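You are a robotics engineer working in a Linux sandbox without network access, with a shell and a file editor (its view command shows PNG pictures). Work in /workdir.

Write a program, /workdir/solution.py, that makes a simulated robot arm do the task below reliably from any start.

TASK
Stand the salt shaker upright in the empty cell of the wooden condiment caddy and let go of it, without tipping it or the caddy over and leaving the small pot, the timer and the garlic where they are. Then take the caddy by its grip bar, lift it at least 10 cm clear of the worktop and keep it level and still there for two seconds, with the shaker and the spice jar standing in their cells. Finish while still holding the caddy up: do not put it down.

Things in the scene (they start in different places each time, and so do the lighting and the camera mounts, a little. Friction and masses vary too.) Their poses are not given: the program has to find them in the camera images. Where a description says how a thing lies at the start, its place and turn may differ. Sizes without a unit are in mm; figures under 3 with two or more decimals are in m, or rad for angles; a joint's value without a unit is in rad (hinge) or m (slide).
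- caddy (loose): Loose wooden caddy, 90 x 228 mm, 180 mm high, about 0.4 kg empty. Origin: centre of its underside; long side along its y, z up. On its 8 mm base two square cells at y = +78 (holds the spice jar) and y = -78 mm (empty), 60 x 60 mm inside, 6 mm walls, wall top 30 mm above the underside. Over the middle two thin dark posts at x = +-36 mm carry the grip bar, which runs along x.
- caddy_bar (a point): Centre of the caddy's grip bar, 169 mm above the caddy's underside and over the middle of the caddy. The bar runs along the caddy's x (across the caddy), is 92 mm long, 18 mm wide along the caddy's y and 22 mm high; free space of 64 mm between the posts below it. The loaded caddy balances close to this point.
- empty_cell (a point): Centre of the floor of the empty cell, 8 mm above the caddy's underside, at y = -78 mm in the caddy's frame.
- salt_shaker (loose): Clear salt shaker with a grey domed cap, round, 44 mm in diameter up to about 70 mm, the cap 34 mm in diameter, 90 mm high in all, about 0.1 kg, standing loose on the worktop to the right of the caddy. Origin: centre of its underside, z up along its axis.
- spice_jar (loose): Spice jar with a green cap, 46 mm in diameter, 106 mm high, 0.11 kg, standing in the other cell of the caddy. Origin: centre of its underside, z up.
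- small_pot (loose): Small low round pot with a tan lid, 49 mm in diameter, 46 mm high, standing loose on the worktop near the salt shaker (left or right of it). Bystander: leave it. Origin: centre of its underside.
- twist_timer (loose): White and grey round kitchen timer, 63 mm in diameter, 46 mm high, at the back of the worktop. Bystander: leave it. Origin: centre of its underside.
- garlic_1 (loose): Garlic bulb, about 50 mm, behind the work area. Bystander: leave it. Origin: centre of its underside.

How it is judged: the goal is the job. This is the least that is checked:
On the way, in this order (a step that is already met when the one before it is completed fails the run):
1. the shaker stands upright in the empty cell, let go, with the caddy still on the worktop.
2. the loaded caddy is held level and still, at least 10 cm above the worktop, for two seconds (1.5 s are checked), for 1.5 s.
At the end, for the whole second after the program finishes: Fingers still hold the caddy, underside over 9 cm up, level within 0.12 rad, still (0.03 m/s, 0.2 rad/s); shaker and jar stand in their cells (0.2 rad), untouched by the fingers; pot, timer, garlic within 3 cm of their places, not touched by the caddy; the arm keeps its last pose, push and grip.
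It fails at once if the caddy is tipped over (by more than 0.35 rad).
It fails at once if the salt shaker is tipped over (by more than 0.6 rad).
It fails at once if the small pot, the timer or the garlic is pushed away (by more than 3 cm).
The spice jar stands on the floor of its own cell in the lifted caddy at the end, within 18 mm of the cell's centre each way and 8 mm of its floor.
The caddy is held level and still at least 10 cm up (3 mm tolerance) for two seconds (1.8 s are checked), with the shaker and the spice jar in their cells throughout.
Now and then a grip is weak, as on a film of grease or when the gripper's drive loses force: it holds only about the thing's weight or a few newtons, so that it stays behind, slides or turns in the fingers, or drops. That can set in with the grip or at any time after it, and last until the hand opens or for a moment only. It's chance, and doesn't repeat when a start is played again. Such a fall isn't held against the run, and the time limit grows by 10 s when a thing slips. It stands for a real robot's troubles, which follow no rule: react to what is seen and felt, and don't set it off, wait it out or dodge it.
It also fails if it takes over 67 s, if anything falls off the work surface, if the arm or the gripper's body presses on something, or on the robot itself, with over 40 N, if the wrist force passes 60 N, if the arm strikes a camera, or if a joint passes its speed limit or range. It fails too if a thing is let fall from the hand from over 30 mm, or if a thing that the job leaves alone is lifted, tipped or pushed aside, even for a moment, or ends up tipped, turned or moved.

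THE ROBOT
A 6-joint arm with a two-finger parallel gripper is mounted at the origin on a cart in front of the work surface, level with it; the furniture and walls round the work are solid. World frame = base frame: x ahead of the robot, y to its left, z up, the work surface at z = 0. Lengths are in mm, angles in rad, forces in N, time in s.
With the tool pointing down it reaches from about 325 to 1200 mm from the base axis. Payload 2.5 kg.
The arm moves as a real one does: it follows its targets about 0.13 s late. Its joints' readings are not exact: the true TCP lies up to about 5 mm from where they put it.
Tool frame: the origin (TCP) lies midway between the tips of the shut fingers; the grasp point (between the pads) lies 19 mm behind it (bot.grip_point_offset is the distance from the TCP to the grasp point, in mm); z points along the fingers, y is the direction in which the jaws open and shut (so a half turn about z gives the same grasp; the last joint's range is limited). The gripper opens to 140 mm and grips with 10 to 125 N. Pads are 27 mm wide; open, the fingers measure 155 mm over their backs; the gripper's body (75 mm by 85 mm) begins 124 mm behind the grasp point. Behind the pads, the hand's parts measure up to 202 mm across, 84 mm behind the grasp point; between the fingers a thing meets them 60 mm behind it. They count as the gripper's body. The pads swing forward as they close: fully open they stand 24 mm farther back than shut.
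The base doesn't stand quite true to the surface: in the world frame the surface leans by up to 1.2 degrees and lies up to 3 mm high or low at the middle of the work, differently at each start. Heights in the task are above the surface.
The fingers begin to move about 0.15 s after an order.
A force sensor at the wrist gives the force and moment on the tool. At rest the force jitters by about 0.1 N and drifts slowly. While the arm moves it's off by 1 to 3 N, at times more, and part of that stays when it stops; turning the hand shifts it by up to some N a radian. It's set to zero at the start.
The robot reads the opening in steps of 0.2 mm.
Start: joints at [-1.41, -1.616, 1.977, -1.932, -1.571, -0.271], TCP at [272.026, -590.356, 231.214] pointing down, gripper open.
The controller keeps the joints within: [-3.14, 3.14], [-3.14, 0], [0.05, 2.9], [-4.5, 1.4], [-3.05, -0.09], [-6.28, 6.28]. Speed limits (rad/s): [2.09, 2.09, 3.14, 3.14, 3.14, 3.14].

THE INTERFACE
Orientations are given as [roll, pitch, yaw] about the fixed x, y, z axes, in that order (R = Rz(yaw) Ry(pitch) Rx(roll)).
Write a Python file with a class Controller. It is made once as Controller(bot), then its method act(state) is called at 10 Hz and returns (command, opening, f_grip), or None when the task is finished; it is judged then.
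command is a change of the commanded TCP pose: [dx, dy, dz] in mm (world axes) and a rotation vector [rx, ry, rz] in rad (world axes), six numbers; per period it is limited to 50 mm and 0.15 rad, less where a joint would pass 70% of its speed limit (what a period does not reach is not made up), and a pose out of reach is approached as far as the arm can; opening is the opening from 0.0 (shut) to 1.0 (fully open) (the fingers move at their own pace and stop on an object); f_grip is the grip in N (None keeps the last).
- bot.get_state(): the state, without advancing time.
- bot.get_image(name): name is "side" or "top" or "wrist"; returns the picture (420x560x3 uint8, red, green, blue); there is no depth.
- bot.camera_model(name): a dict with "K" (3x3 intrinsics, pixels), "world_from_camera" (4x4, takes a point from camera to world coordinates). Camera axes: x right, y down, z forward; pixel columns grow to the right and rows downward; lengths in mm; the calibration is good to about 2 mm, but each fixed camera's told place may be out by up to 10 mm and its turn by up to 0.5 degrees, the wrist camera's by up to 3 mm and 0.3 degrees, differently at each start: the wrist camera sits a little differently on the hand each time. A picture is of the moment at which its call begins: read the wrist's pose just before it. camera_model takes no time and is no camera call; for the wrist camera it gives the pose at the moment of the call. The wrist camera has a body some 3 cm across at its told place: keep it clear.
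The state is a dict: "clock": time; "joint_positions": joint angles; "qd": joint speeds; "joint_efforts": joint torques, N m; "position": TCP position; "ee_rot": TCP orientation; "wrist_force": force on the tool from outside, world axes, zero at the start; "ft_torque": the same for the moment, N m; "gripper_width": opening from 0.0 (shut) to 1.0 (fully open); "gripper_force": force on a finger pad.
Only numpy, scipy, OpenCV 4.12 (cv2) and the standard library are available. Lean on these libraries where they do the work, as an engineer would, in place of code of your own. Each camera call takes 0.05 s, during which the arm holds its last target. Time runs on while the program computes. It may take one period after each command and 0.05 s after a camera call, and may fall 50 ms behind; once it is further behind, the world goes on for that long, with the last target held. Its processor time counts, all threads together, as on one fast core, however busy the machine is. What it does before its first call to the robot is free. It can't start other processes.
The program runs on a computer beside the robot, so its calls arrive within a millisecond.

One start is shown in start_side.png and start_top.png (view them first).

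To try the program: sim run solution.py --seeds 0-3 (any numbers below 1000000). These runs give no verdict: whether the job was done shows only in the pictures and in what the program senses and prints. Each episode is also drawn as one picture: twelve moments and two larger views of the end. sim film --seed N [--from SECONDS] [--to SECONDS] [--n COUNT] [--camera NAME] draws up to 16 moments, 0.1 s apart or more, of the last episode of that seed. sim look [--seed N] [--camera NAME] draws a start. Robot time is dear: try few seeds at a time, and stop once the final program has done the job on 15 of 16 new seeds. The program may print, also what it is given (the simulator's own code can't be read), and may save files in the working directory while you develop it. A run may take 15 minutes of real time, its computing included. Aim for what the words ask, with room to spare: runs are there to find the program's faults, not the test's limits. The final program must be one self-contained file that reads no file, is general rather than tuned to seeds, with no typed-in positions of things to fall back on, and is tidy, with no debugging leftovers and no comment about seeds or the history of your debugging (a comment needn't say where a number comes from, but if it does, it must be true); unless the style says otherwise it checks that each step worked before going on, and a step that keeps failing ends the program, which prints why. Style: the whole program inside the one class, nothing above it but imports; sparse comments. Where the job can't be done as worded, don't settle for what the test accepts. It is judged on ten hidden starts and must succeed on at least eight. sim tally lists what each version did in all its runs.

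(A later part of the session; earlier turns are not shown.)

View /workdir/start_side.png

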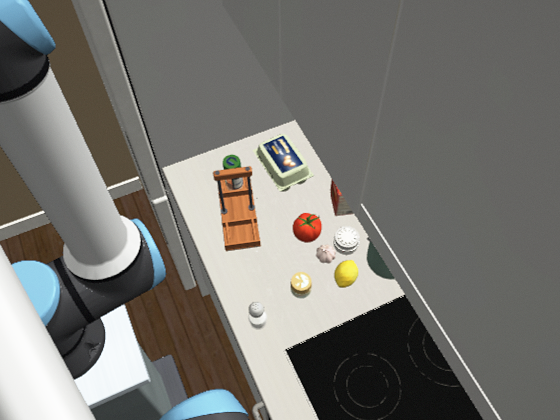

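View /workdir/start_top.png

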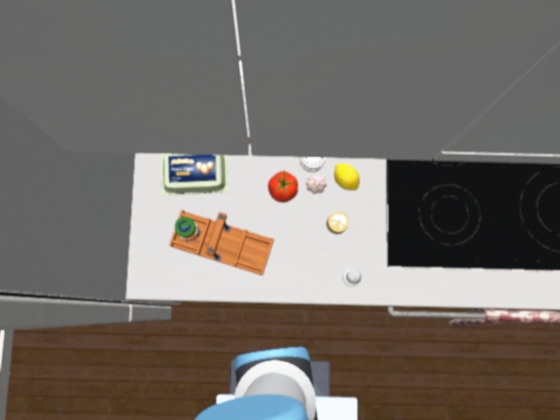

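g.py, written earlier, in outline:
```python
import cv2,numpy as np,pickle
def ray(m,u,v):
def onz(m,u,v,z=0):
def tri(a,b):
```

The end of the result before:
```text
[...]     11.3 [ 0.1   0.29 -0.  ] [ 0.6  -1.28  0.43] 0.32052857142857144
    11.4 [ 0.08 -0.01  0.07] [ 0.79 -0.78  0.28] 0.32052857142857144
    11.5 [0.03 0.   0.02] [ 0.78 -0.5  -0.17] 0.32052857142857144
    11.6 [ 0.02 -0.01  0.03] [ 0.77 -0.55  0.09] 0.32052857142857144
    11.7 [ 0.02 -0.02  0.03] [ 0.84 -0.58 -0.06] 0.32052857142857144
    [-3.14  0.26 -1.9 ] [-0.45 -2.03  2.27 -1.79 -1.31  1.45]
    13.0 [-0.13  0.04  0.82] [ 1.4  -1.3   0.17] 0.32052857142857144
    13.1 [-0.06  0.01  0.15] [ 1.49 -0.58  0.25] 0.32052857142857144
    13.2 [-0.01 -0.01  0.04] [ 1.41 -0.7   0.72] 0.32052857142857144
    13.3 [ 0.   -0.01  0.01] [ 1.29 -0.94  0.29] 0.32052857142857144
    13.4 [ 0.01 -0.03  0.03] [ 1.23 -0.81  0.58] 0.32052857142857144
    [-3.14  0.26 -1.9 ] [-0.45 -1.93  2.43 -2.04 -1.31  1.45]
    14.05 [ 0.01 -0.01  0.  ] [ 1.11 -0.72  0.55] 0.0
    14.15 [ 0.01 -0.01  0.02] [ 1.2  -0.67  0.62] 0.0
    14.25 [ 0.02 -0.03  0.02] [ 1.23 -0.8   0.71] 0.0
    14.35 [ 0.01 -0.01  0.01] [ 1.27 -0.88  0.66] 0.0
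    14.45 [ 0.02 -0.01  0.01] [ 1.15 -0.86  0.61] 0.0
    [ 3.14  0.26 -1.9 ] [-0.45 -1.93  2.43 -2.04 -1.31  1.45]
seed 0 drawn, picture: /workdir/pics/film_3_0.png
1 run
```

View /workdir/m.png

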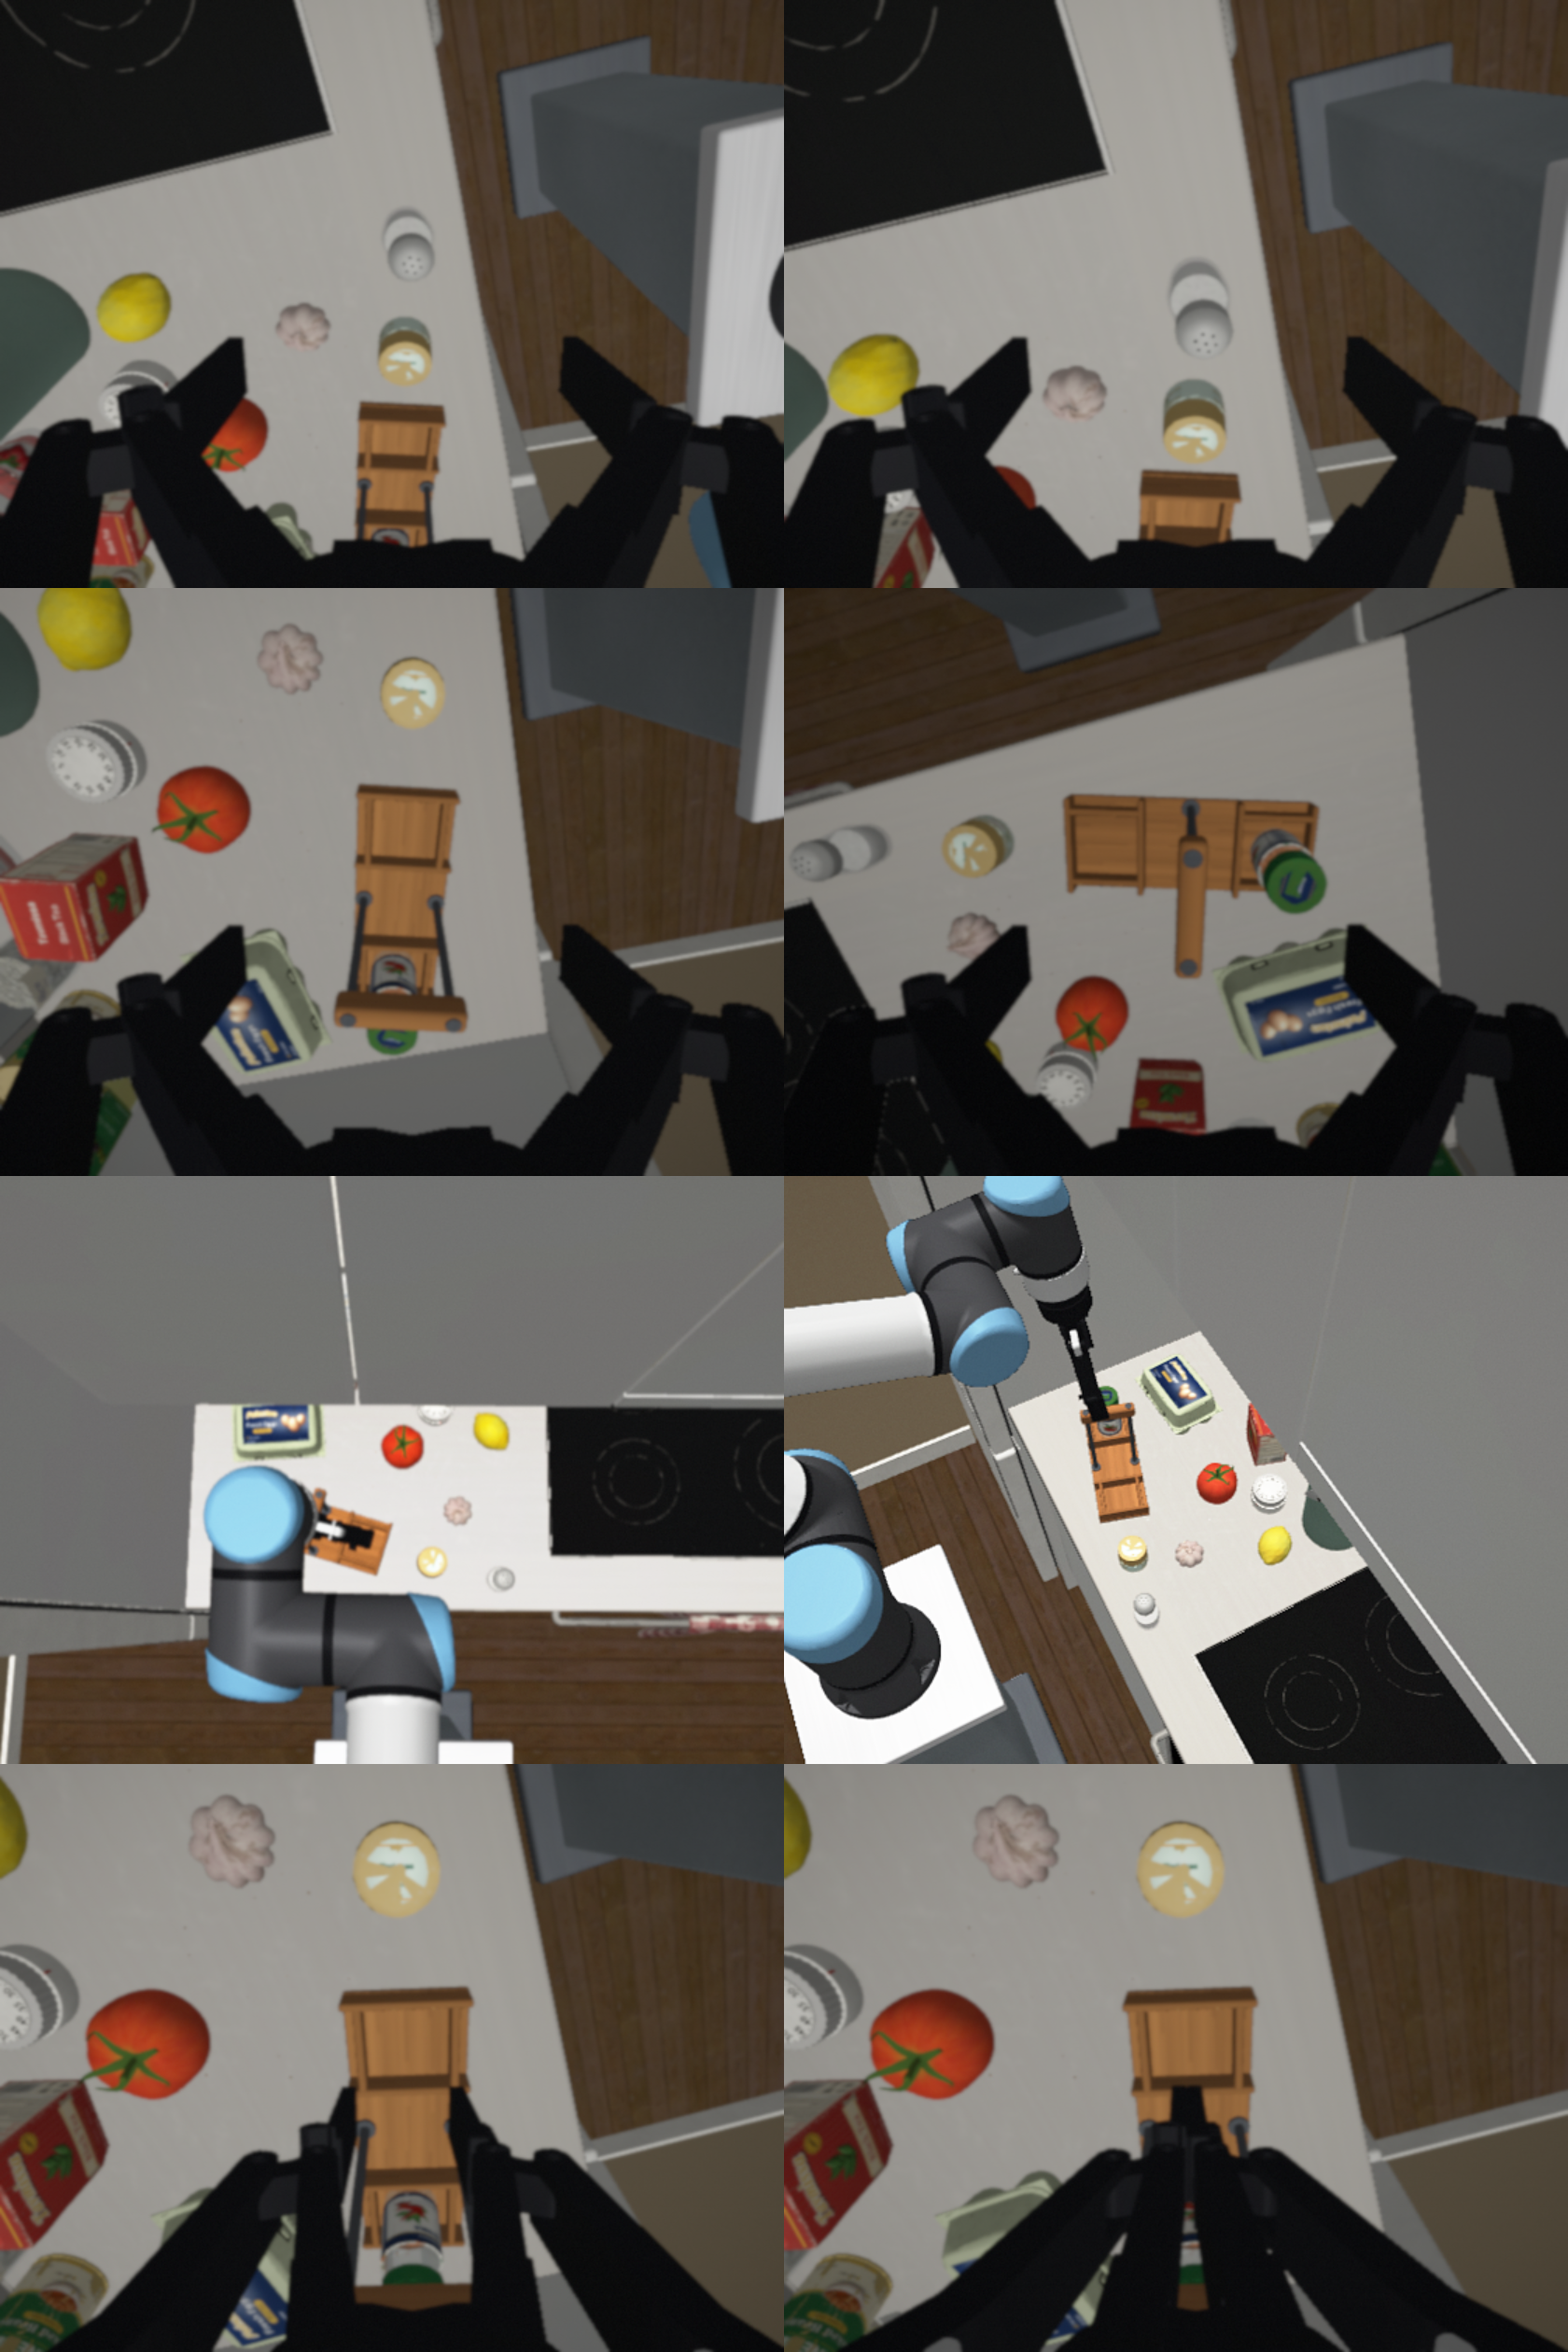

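```bash
cd /workdir; cat > v.py <<'E'
from g import *
L=pickle.load(open('d/w0.pkl','rb'))
def proj(m,P):
    T=m['world_from_camera'];c=(np.atleast_2d(P)-T[:3,3])@T[:3,:3];u=c@m['K'].T;return u[:,:2]/u[:,2:]
def crop(l,c,r,S=480):
    f=S/(2*r);M=np.array([[f,0,S/2-f*c[0]],[0,f,S/2-f*c[1]]]);return cv2.warpAffine(l[2][...,::-1],M,(S,S),flags=cv2.INTER_CUBIC),M
top=tri(ray(L[3][1],(1204-784)/1.4,337/1.4),ray(L[5][1],(808-784)/1.4,(860-588)/1.4));print(top)
o=[];o2=[]
for i,r in [(0,20),(1,24),(2,36),(3,45),(5,45)]:
    c=proj(L[i][1],[top[0],top[1],45])[0];im,M=crop(L[i],c,r,360);o.append(im.copy())
    a=np.linspace(0,6.3,30)
    for z,rr in[(0,22),(70,22),(76,17),(90,2)]:
        u=proj(L[i][1],np.c_[top[0]+rr*np.cos(a),top[1]+rr*np.sin(a),a*0+z])@M[:,:2].T+M[:,2]
        for p in u: cv2.circle(im,tuple(p.astype(int)),1,(0,0,255),-1)
    o2.append(im)
c=[crop(L[4],(285,230),110,600)[0],crop(L[5],(290,210),110,600)[0],crop(L[8],(290,220),110,600)[0]]
cv2.imwrite('m.png',np.vstack([np.hstack(o),np.hstack(o2),np.hstack(c)]))
E
python3 v.py
```

View /workdir/m.png

```text
[ 410.234 -137.523   82.776]
```

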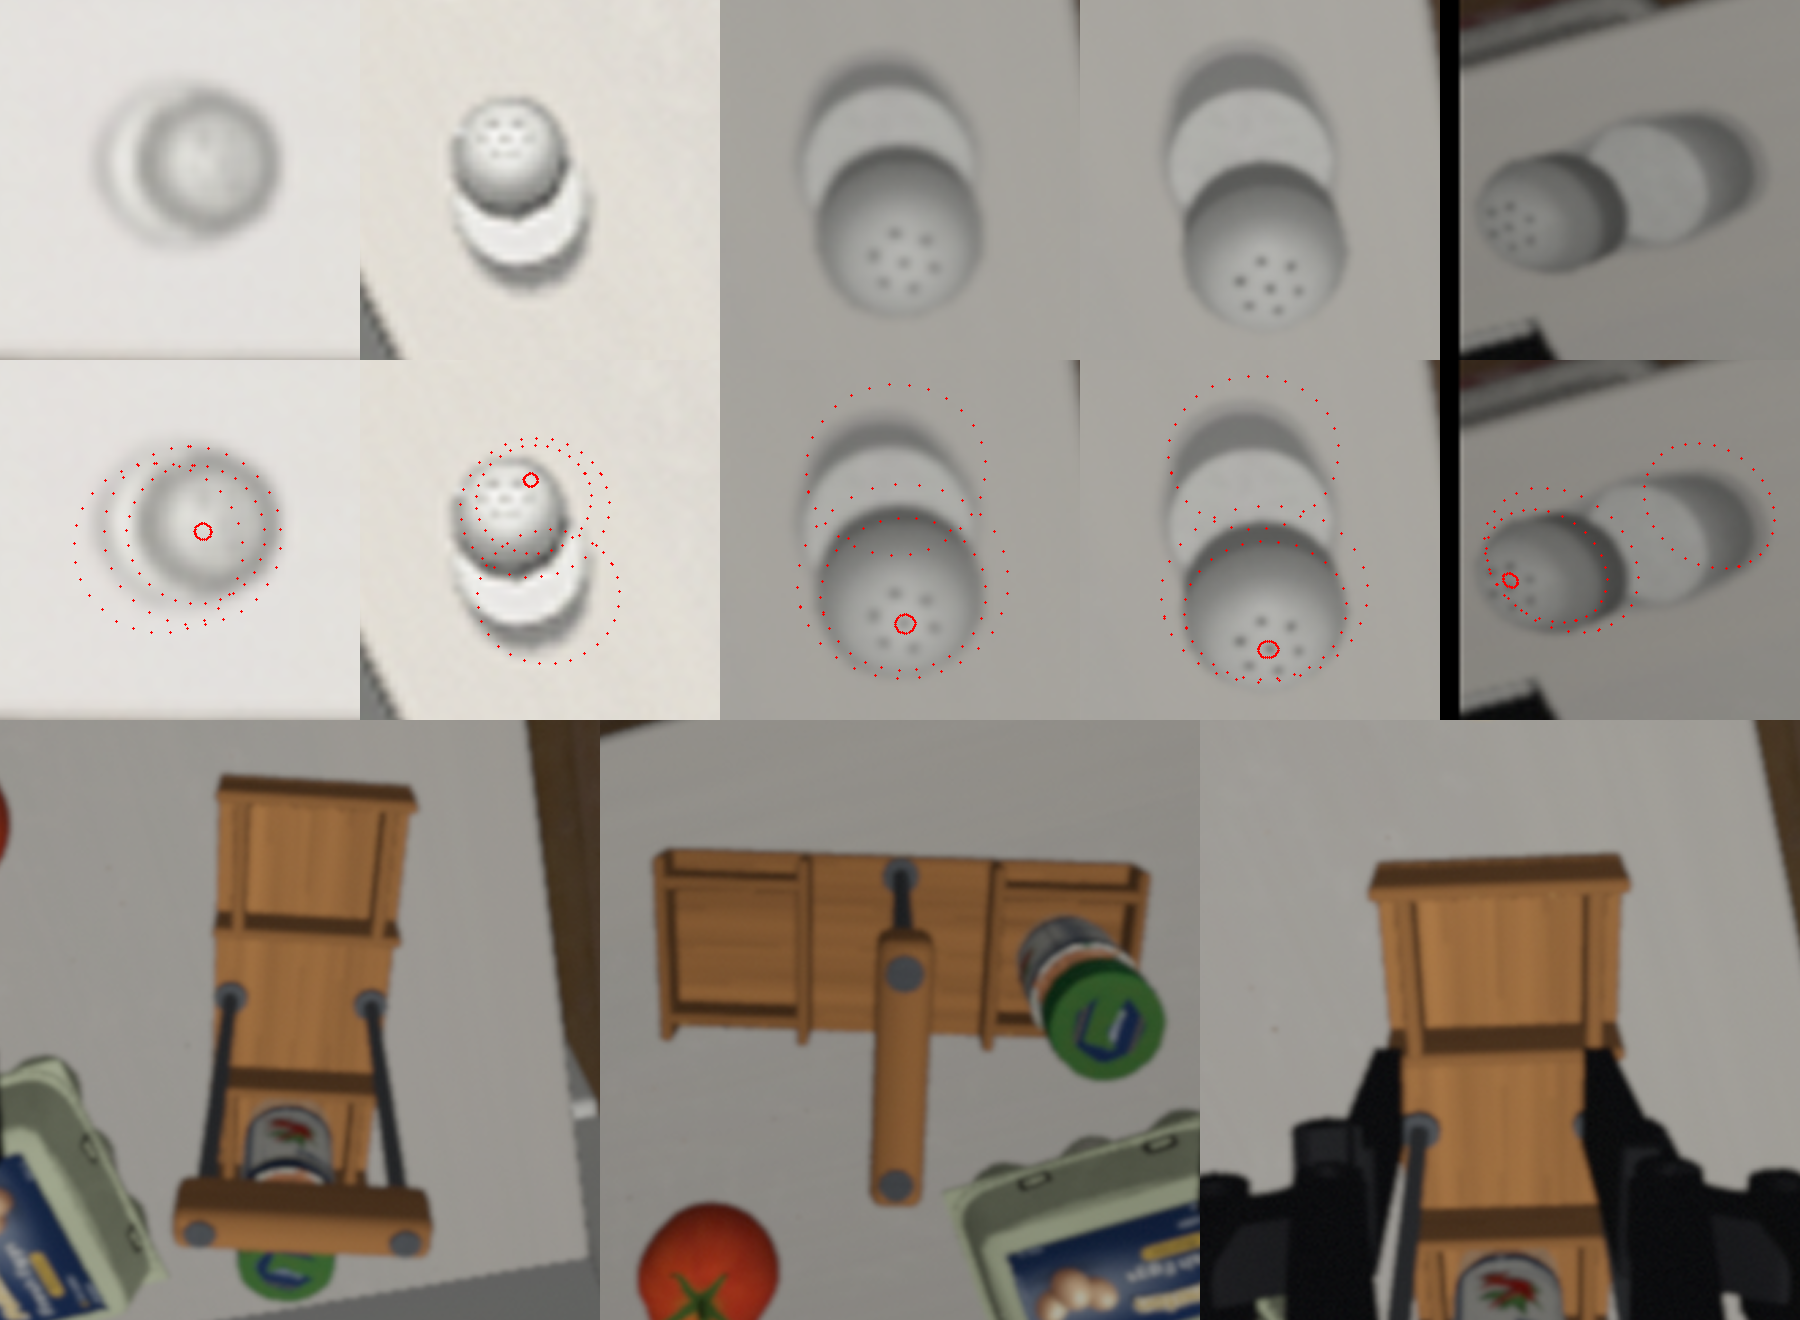

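```bash
cd /workdir; cat > probe.py <<'E'
import numpy as np, pickle, time, os
class Controller:
    def __init__(s,bot):
        d={}
        for n in ['side','top','wrist']:
            m=bot.camera_model(n); d[n]=(m,bot.get_image(n))
        pickle.dump(d,open('d/p%d.pkl'%int(abs(d['top'][0]['world_from_camera'][2,3])*1000),'wb'))
    def act(s,st): return None
E
sim run probe.py --seeds 10-27 | tail -2; cat > v.py <<'E'
from g import *
import glob
o=[]
for f in sorted(glob.glob('d/p*.pkl')):
    d=pickle.load(open(f,'rb'));m,im=d['top']
    T=np.linalg.inv(m['world_from_camera']);P=m['K']@T[:3]
    H=P@np.array([[0,-2,760],[-2,0,400],[0,0,25],[0,0,1]])
    w=cv2.warpPerspective(im[...,::-1],H,(350,220),flags=cv2.WARP_INVERSE_MAP|1).copy()
    for x in(400,500,600): cv2.line(w,(0,(760-x)//2),(350,(760-x)//2),(255,0,0))
    for y in(-200,0,200): cv2.line(w,((400-y)//2,0),((400-y)//2,220),(255,0,0))
    o.append(w)
    # cabinet's lower edge from both cameras
    g=im.mean(2);c=300+0;
    pl=[]
    a=[]
    for u in (170,230,380):
        col=g[120:200,u]; a.append((u,120.5+np.argmax(col[1:]-col[:-1])))
cv2.imwrite('m.png',np.vstack([np.hstack(o[i:i+5]) for i in range(0,20,5)]))
E
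python3 v.py
```

View /workdir/m.png

```text
  peaks (forces smoothed over 0.04 s; joint_speed as a share of its limit): {'wrist_N': 0.03, 'joint_speed': 0.0}
18 run
```

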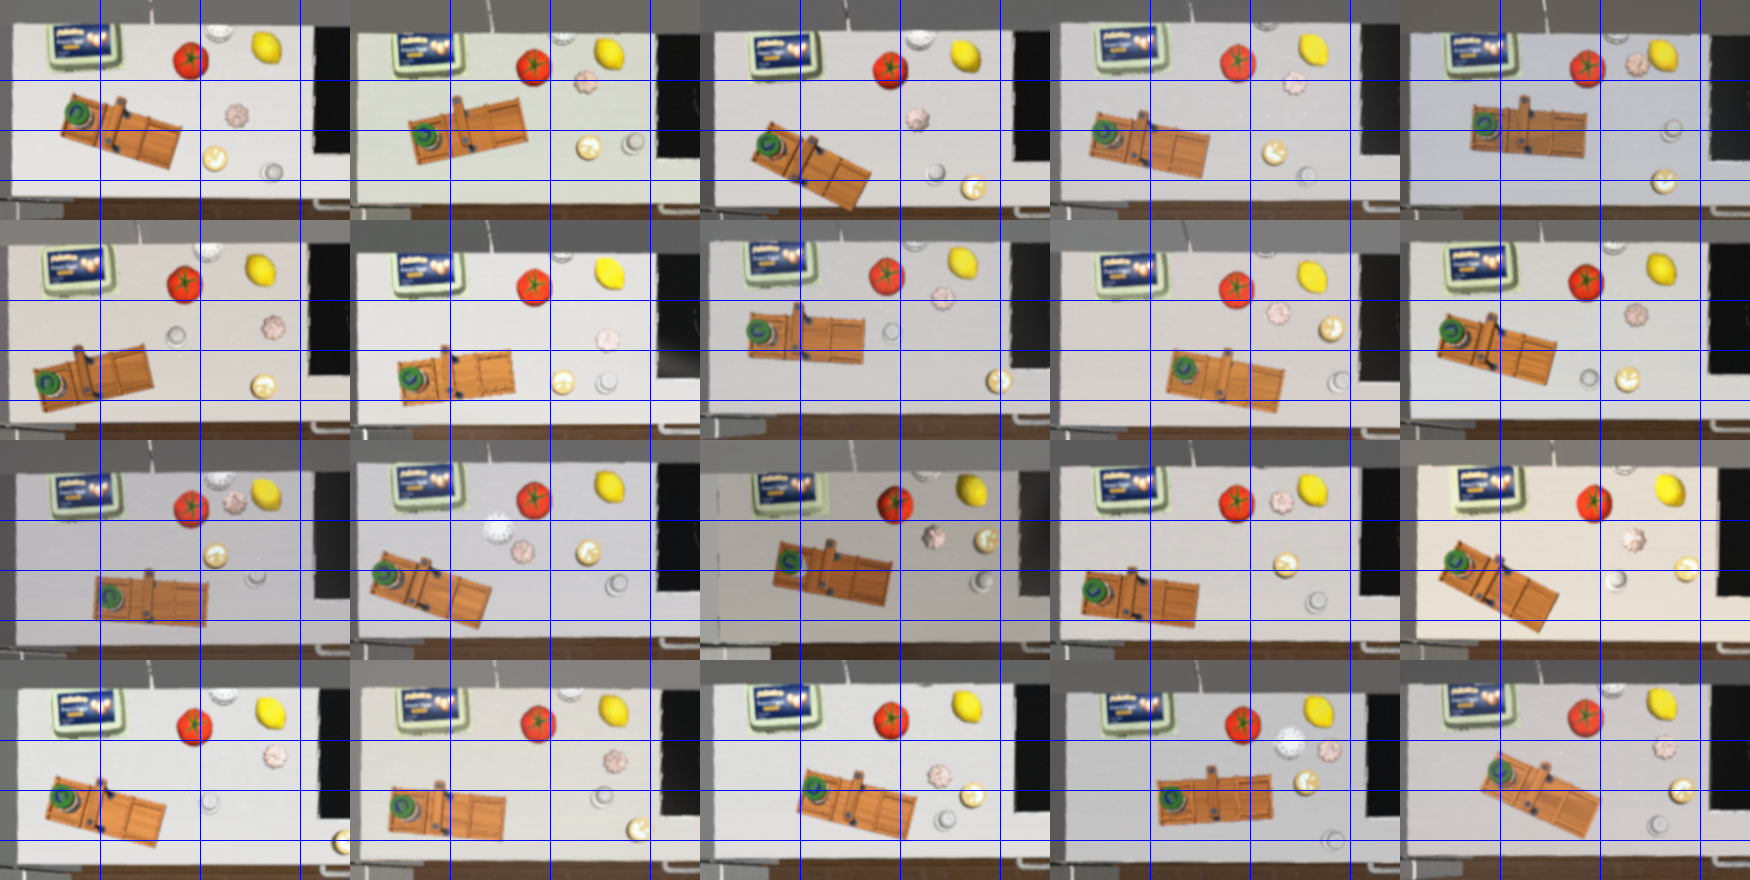

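```bash
cd /workdir; cat > solution.py <<'E'
import itertools

import cv2
import numpy as np
from scipy.optimize import least_squares
from scipy.spatial.transform import Rotation


class Controller:
    """Stands the salt shaker in the caddy, then lifts the caddy and holds it up.

    A hand pose is [x, y, z of the grasp point, heading of the tool's x axis], a thing's pose
    [x, y, z, roll, pitch, yaw], a view (picture, 3x4 projection). Lengths are in mm.
    """

    DT = 0.1
    STROKE = 140.0
    LEAN = 0.3  # keeps the wrist off the wall cabinets and puts the camera over the grasp point
    WRIST_X_MAX = 510.0
    MAP_X, MAP_Y, MAP_STEP = (330.0, 720.0), (-300.0, 400.0), 2.0

    CELL = np.array([0.0, -78.0, 8.0])
    JAR_TOP = np.array([0.0, 78.0, 114.0])
    BAR = np.array([0.0, 0.0, 169.0])
    CAP = np.array([0.0, 0.0, 78.0])

    SHAKER_GRIP_Z = 52.0
    CARRY_Z = 65.0
    LIFT = 135.0
    HOLD_TIME = 2.6
    TRIES = 4

    def __init__(self, bot):
        cv2.setNumThreads(1)
        boxes = [((-45, 45), (-114, 114), (0, 8)), ((-46, 46), (-8, 8), (159, 179))]
        boxes += [((-45, 45), (y - 3, y + 3), (8, 30)) for y in (-111, -45, 45, 111)]
        boxes += [((-36, 36), (y - 33, y + 33), (8, 30)) for y in (-78, 78)]
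        self.caddy_parts = [np.array(list(itertools.product(*b)), float) for b in boxes]
        self.cap_parts = [np.vstack([self._ring(r, z) for r, z in ((17, 72), (17, 80), (12, 86))])]
        self.bot = bot
        self.state = bot.get_state()
        heading = self.state["ee_rot"][2]
        self.lean = 0.0
        self.hand = np.r_[self.state["position"] + [0, 0, bot.grip_point_offset], heading]
        self.opening, self.grip = self.STROKE, 20.0
        self.camera_shift = np.zeros(3)
        self.caddy = self.shaker = self.clearance = None
        self.job = self._job()

    def act(self, state):
        self.state = state
        try:
            command = next(self.job, None)
        except RuntimeError as error:
            self._say(f"giving up: {error}")
            return None
        return None if command is None else (command, self.opening / self.STROKE, self.grip)

    def _say(self, text):
        print(f"{self.state['clock']:5.1f} s  {text}")

    # ---- geometry

    @staticmethod
    def _ring(radius, z, n=32):
        a = np.arange(n) * 2 * np.pi / n
        return np.c_[radius * np.cos(a), radius * np.sin(a), np.full(n, z)]

    @staticmethod
    def _world(pose, points):
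        return points @ Rotation.from_euler("xyz", pose[3:]).as_matrix().T + pose[:3]

    @staticmethod
    def _project(view, points):
        h = points @ view[1][:, :3].T + view[1][:, 3]
        return h[..., :2] / h[..., 2:]

    @staticmethod
    def _on_level(view, pixel, z):
        p = view[1]
        h = np.linalg.solve(np.c_[p[:, :2], p[:, 2] * z + p[:, 3]], np.r_[pixel, 1.0])
        return np.r_[h[:2] / h[2], z]

    # ---- vision

    def _look(self, name="wrist"):
        model = self.bot.camera_model(name)
        from_world = np.linalg.inv(model["world_from_camera"])[:3]
        if name == "wrist":
            from_world[:, 3] += self.camera_shift
        return self.bot.get_image(name), np.asarray(model["K"]) @ from_world

    @staticmethod
    def _is_wood(rgb):
        r, g, b = np.moveaxis(rgb.astype(np.float32), -1, 0)
        return (r > 30) & (b < 0.62 * r) & (g > 0.4 * r) & (g < 0.78 * r)

    def _map_to_world(self):
        return np.array([[0, self.MAP_STEP, self.MAP_X[0]], [self.MAP_STEP, 0, self.MAP_Y[0]]])

    def _plan_view(self, view, z):
        size = [int(np.ptp(r) / self.MAP_STEP) for r in (self.MAP_Y, self.MAP_X)]
        warp = view[1] @ np.vstack([self._map_to_world(), [0, 0, z], [0, 0, 1]])
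        return cv2.warpPerspective(view[0], warp, size, flags=cv2.INTER_LINEAR | cv2.WARP_INVERSE_MAP)

    def _outline(self, view, parts, pose):
        """Model points on the outer outline of some convex parts, and their normals in the picture."""
        points, normals, hulls = [], [], []
        for part in parts:
            pixels = self._project(view, self._world(pose, part))
            a = cv2.convexHull(pixels.astype(np.float32), returnPoints=False).ravel()
            b = np.roll(a, -1)
            side = pixels[b] - pixels[a]
            length = np.linalg.norm(side, axis=1) + 1e-9
            normal = np.c_[side[:, 1], -side[:, 0]] / length[:, None]
            hulls.append((normal, np.sum(normal * pixels[a], axis=1)))
            ends = np.cumsum(length)
            along = np.arange(1.0, ends[-1], 2.5)
            k = np.searchsorted(ends, along)
            back = ((ends[k] - along) / length[k])[:, None]
            points.append(part[a[k]] * back + part[b[k]] * (1 - back))
            normals.append(normal[k])
        points, normals = np.vstack(points), np.vstack(normals)
        beside = self._project(view, self._world(pose, points)) + normals
        keep = np.all((beside > 4) & (beside < np.array(view[0].shape[1::-1]) - 5), axis=1)
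        for normal, offset in hulls:
            keep &= np.any(beside @ normal.T > offset, axis=1)
        return points[keep], normals[keep]

    def _wood_edges(self, strips):
        step = strips[:, 2:, 2] - strips[:, :-2, 2]
        inside = np.roll(self._is_wood(strips), 4, axis=1)[:, 1:-1]
        outside = np.roll(~self._is_wood(strips), -4, axis=1)[:, 1:-1]
        return step * (inside & outside) / 10

    @staticmethod
    def _cap_edges(strips):
        step = strips[:, 2:] - strips[:, :-2]
        lighter = step.mean(axis=2)
        warmer = step[..., 0] - step[..., 2]
        inside = np.roll(strips, 4, axis=1)[:, 1:-1]
        grey = np.ptp(inside, axis=2) < 0.25 * inside.max(axis=2)
        return np.maximum(lighter, warmer) * (grey & (inside.max(axis=2) > 30)) / 4

    def _fit(self, view, parts, edges, guess, spread, reaches):
        """Fits an outline to edges. Returns the pose and the share of the outline that agrees."""
        free = np.asarray(spread) > 0
        scale = np.diag(spread)[:, free]
        x, share = np.zeros(free.sum()), 0.0
        picture = view[0].astype(np.float32)
        for reach in reaches:
            pose = guess + scale @ x
            points, normals = self._outline(view, parts, pose)
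            if len(points) < 15:
                return guess, 0.0
            pixels = self._project(view, self._world(pose, points))
            steps = np.arange(-reach - 2.5, reach + 2.6, 0.5)
            grid = (pixels[:, None] + steps[:, None] * normals[:, None]).astype(np.float32)
            strength = edges(cv2.remap(picture, grid, None, cv2.INTER_LINEAR))[:, 3:-3]
            rows = np.arange(len(points))
            k = strength[:, 1:-1].argmax(axis=1) + 1
            before, peak, after = (strength[rows, k + i] for i in (-1, 0, 1))
            found = (peak > 1) & (peak >= np.maximum(before, after))
            if found.sum() < 15:
                return guess, 0.0
            shift = steps[k + 4] + 0.25 * (after - before) / np.maximum(2 * peak - before - after, 1e-3)
            goal = (np.sum(pixels * normals, axis=1) + shift)[found]
            points, normals = points[found], normals[found]

            def misfit(x):
                seen = self._project(view, self._world(guess + scale @ x, points))
                return np.r_[np.sum(seen * normals, axis=1) - goal, x]

            result = least_squares(misfit, x, loss="cauchy", f_scale=max(0.5, reach / 5), max_nfev=8)
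            x = result.x
            share = np.sum(np.abs(result.fun[:len(points)]) < 1.0) / len(rows)
        return guess + scale @ x, share

    def _fit_caddy(self, view, guess, spread=(10, 10, 6, 0.01, 0.01, 0.1), reaches=(16, 8, 4, 2)):
        return self._fit(view, self.caddy_parts, self._wood_edges, guess, spread, reaches)

    def _fit_cap(self, view, guess, reaches=(5, 3, 2)):
        return self._fit(view, self.cap_parts, self._cap_edges, guess, (8, 8, 15, 0, 0, 0), reaches)

    def _match_shaker(self, view, guess, reach):
        """Correlates a drawing of the shaker with the picture. Returns the pose and the score."""
        slices = [(19.5, z, 0.72) for z in range(5, 40, 5)] + [(19.5, 40, 1.06), (17, 72, 0.62), (17, 76, 0.62)]
        slices += [(17 * np.cos(a), 80 + 10 * np.sin(a), 0.68 + 0.37 * np.sin(a)) for a in np.arange(0, 1.4, 0.2)]
        rings = self._project(view, np.array([self._ring(r, z, 24) for r, z, _ in slices]) + guess[:3])
        low = np.floor(rings.min(axis=(0, 1))).astype(int) - 3
        size = np.ceil(rings.max(axis=(0, 1))).astype(int) + 4 - low
        drawing = np.ones(4 * size[::-1], np.float32)
        for ring, (_, _, shade) in zip(rings, slices):
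            cv2.fillConvexPoly(drawing, np.rint(4 * (ring - low) + 1.5).astype(np.int32), shade)
        drawing = cv2.GaussianBlur(cv2.resize(drawing, size, interpolation=cv2.INTER_AREA), (0, 0), 0.7)
        margin = int(reach * np.ptp(rings[0], axis=0).max() / 39) + 1
        (u0, v0), (u1, v1) = np.maximum(low - margin, 0), np.maximum(low + size + margin, 0)
        patch = view[0][v0:v1, u0:u1].astype(np.float32)
        if np.any(patch.shape[1::-1] < size):
            return guess, 0.0
        scores = cv2.matchTemplate(patch.mean(axis=2), drawing, cv2.TM_CCOEFF_NORMED)
        colour = np.ptp(patch, axis=2) / (patch.max(axis=2) + 1)
        inside = (np.abs(drawing - 1) > 0.05).astype(np.float32)
        scores -= 2 * np.maximum(cv2.matchTemplate(colour, inside / inside.sum(), cv2.TM_CCORR) - 0.1, 0)
        _, score, _, corner = cv2.minMaxLoc(scores)
        cap = guess[:3] + self.CAP
        pixel = self._project(view, cap) + np.add(corner, (u0, v0)) - low
        return np.r_[self._on_level(view, pixel, cap[2]) - self.CAP, 0, 0, 0], score

    def _jar_offset(self, view, caddy):
        """How far the jar's green cap is from the middle of its cell."""
        top = self._world(caddy, self.JAR_TOP)
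        area = np.zeros(view[0].shape[:2], np.uint8)
        cv2.fillConvexPoly(area, self._project(view, top + self._ring(45, 0)).astype(np.int32), 255)
        green = cv2.inRange(cv2.cvtColor(view[0], cv2.COLOR_RGB2HSV), (45, 100, 30), (80, 255, 255)) & area
        if np.count_nonzero(green) < 0.04 * np.count_nonzero(area) + 1:
            return np.inf
        centre, _ = cv2.minEnclosingCircle(cv2.findNonZero(green))
        return np.linalg.norm(self._on_level(view, centre, top[2]) - top)

    def _spot_caddy(self, top):
        plan = self._plan_view(top, 20)
        wood = self._is_wood(plan) & (plan[..., 0] > 0.5 * np.median(plan))
        wood = cv2.morphologyEx(wood.astype(np.uint8), cv2.MORPH_CLOSE, np.ones((5, 5)))
        wood = cv2.morphologyEx(wood, cv2.MORPH_OPEN, np.ones((3, 3)))
        blobs = cv2.findContours(wood, cv2.RETR_EXTERNAL, cv2.CHAIN_APPROX_SIMPLE)[0]
        for blob in sorted(blobs, key=cv2.contourArea, reverse=True)[:3]:
            m = cv2.moments(cv2.convexHull(blob))
            if m["m00"] * self.MAP_STEP ** 2 < 8000:
                break
            centre = self._map_to_world() @ [m["m10"] / m["m00"], m["m01"] / m["m00"], 1]
            yaw = -0.5 * np.arctan2(2 * m["mu11"], m["mu20"] - m["mu02"])
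            pose, share = self._fit_caddy(top, np.r_[centre, 0, 0, 0, yaw], (10, 10, 0, 0, 0, 0.1), (8, 4, 2))
            if share > 0.4 and self._jar_offset(top, pose) < 25:
                return pose
        return None

    def _spot_shaker(self, top, side):
        """The place that looks most like the shaker to both fixed cameras."""
        best, best_score = None, 0.45
        for x, y in itertools.product(np.arange(390, 680, 70), np.arange(-270, 260, 70)):
            pose, score = self._match_shaker(side, np.array([x, y, 0, 0, 0, 0.0]), 40)
            if score > 0.3:
                pose, top_score = self._match_shaker(top, pose, 35)
                if (score + top_score) / 2 > best_score:
                    best, best_score = pose, (score + top_score) / 2
        return best

    def _map_clearance(self, top, shaker):
        """Distance from each place to anything that is neither bare worktop nor the shaker."""
        plan = cv2.GaussianBlur(self._plan_view(top, 35), (0, 0), 1).astype(np.float32)
        rough = cv2.morphologyEx(plan, cv2.MORPH_GRADIENT, np.ones((3, 3))).max(axis=2)
        worktop = np.median(plan, axis=(0, 1))
        taken = (rough > 0.05 * worktop.mean()) | (np.abs(plan - worktop).max(axis=2) > 0.3 * worktop.mean())
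        taken = taken.astype(np.uint8)
        seen_at = self._on_level(top, self._project(top, shaker[:3] + [0, 0, 50]), 35)
        centre = np.rint(self._to_map(seen_at[:2])).astype(int)
        cv2.circle(taken, (int(centre[0]), int(centre[1])), int(34 / self.MAP_STEP), 0, -1)
        taken = cv2.morphologyEx(taken, cv2.MORPH_CLOSE, np.ones((9, 9)))
        return cv2.distanceTransform(1 - taken, cv2.DIST_L2, 5) * self.MAP_STEP

    def _to_map(self, xy):
        return (xy[..., ::-1] - [self.MAP_Y[0], self.MAP_X[0]]) / self.MAP_STEP
E
cat > v.py <<'E'
from g import *
import glob,time,solution
class B:
    grip_point_offset=18.8
    def get_state(s): return dict(ee_rot=np.zeros(3),position=np.zeros(3),clock=0)
solution.Controller._job=lambda s:None
C=solution.Controller(B())
def V(m,im): return im,m['K']@np.linalg.inv(m['world_from_camera'])[:3]
if __name__=='__main__':
  o=[]
  for f in sorted(glob.glob('d/p*.pkl')):
    d=pickle.load(open(f,'rb'));top=V(*d['top']);side=V(*d['side'])
    t=time.time();c=C._spot_caddy(top);t1=time.time();s=C._spot_shaker(top,side);t2=time.time()
    al=[]
    for x in np.arange(390,680,70):
      for y in np.arange(-270,260,70):
        p,a=C._match_shaker(side,np.array([x,y,0,0,0,0.]),40);p,b=C._match_shaker(top,p,35);al.append((a+b,a,b,np.linalg.norm(p-s) if s is not None else 0))
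    al=np.array(sorted(al)[::-1])
    print(c if c is None else (c[[0,1,5]],round(C._fit_caddy(top,c,reaches=(2,))[1],2),round(C._jar_offset(top,c),1)),s if s is None else s[:2],al[0,1:3],al[al[:,3]>30][:1,1:3],round(t1-t,2),round(t2-t1,2))
    w=C._plan_view(top,35)[...,::-1].copy()
    if s is not None:
        cl=C._map_clearance(top,s);w[cl==0]//=2;cv2.circle(w,tuple(C._to_map(s[:2]).astype(int)),11,(0,0,255))
    o.append(w[::-1,::-1])
  cv2.imwrite('m.png',np.vstack([np.hstack(o[i:i+5]) for i in range(0,20,5)]))
  L=pickle.load(open('d/w0.pkl','rb'));c=C._spot_caddy(V(*L[0][1:3]));print(c)
  for i in(4,5,8):
    t=time.time();print(C._fit_caddy(V(*L[i][1:3]),c),time.time()-t)
  for i in(2,3,5):
    v=V(*L[i][1:3]);p,s=C._match_shaker(v,np.array([415,-145,-3,0,0,0.]),30);print(p,s,C._fit_cap(v,p))
E
python3 v.py
```

View /workdir/m.png

```text
(array([498.474, 159.037,  -0.301]), np.float64(0.89), np.float64(1.1)) [ 413.593 -139.664] [0.823 0.791] [[0.557 0.455]] 0.02 0.05
(array([499.643, 165.16 ,   0.213]), np.float64(0.9), np.float64(2.9)) [ 471.929 -162.702] [0.752 0.86 ] [[0.398 0.356]] 0.01 0.05
(array([428.339, 179.327,  -0.471]), np.float64(0.83), np.float64(2.8)) [411.461 -67.634] [0.835 0.631] [[0.483 0.434]] 0.01 0.05
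(array([470.934, 202.234,  -0.2  ]), np.float64(0.83), np.float64(4.9)) [ 407.045 -111.136] [0.66  0.664] [[0.445 0.3  ]] 0.01 0.05
(array([498.792, 143.713,  -0.071]), np.float64(0.85), np.float64(3.9)) [ 496.645 -139.754] [0.871 0.891] [[0.288 0.295]] 0.01 0.05
(array([445.151, 214.549,   0.228]), np.float64(0.86), np.float64(1.4)) [520.947  47.111] [0.786 0.621] [[0.302 0.325]] 0.01 0.05
(array([447.189, 188.908,   0.121]), np.float64(0.87), np.float64(3.8)) [ 432.588 -110.838] [0.751 0.725] [[0.398 0.297]] 0.01 0.05
(array([525.207, 187.548,  -0.059]), np.float64(0.87), np.float64(3.7)) [531.091  16.221] [0.366 0.809] [[0.547 0.397]] 0.01 0.05
(array([439.702,  50.227,  -0.188]), np.float64(0.91), np.float64(1.7)) [ 437.142 -174.091] [0.714 0.673] [[0.453 0.228]] 0.01 0.05
(array([503.876, 208.491,  -0.257]), np.float64(0.85), np.float64(4.8)) [439.566  22.669] [0.903 0.791] [[0.472 0.421]] 0.01 0.05
(array([438.382,  99.473,  -0.064]), np.float64(0.91), np.float64(2.7)) [ 484.519 -108.573] [0.594 0.671] [[0.289 0.341]] 0.01 0.05
(array([460.952, 240.165,  -0.325]), np.float64(0.85), np.float64(3.2)) [ 469.697 -129.879] [0.743 0.828] [[0.308 0.352]] 0.01 0.05
(array([493.954, 135.774,  -0.186]), np.float64(0.92), np.float64(4.1)) None [0.169 0.508] [] 0.01 0.04
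(array([443.811, 221.389,  -0.125]), np.float64(0.88), np.float64(5.6)) [ 435.044 -128.497] [0.878 0.844] [[0.378 0.378]] 0.01 0.05
(array([467.923, 204.181,  -0.491]), np.float64(0.87), np.float64(0.4)) [477.078 -31.167] [0.77  0.422] [[0.267 0.309]] 0.01 0.04
(array([458.103, 190.264,  -0.257]), np.float64(0.9), np.float64(3.2)) [473.281 -14.492] [0.9   0.735] [[0.51  0.488]] 0.01 0.05
(array([453.36 , 206.601,  -0.088]), np.float64(0.89), np.float64(4.8)) [ 485.307 -102.259] [0.729 0.853] [[0.408 0.416]] 0.01 0.05
(array([472.653,  87.536,  -0.251]), np.float64(0.88), np.float64(0.3)) [437.549 -89.237] [0.73  0.883] [[0.486 0.426]] 0.01 0.05
(array([482.358,  70.683,   0.06 ]), np.float64(0.91), np.float64(2.4)) [ 399.307 -162.973] [0.808 0.774] [[0.29 0.31]] 0.01 0.05
(array([491.604, 118.265,  -0.434]), np.float64(0.87), np.float64(3.4)) [ 429.096 -113.191] [0.74  0.688] [[0.463 0.349]] 0.01 0.05
[498.438 159.021   0.      0.      0.     -0.301]
(array([493.755, 165.642,  -0.828,  -0.005,  -0.002,  -0.291]), np.float64(0.6495726495726496)) 0.014121532440185547
(array([495.58 , 162.032,   0.232,   0.004,   0.004,  -0.291]), np.float64(0.74)) 0.01648688316345215
(array([492.941, 164.289,   4.145,   0.005,   0.002,  -0.287]), np.float64(0.3584905660377358)) 0.017303943634033203
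[ 411.45  -137.336   -3.       0.       0.       0.   ] 0.8524797558784485 (array([ 410.728, -140.699,    5.719,    0.   ,    0.   ,    0.   ]), np.float64(0.9302325581395349))
[ 411.358 -138.127   -3.       0.       0.       0.   ] 0.8492041826248169 (array([ 410.096, -140.78 ,    2.15 ,    0.   ,    0.   ,    0.   ]), np.float64(0.75))
[ 413.192 -137.528   -3.       0.       0.       0.   ] 0.8771612644195557 (array([ 411.665, -127.891,    9.378,    0.   ,    0.   ,    0.   ]), np.float64(0.7857142857142857))
```

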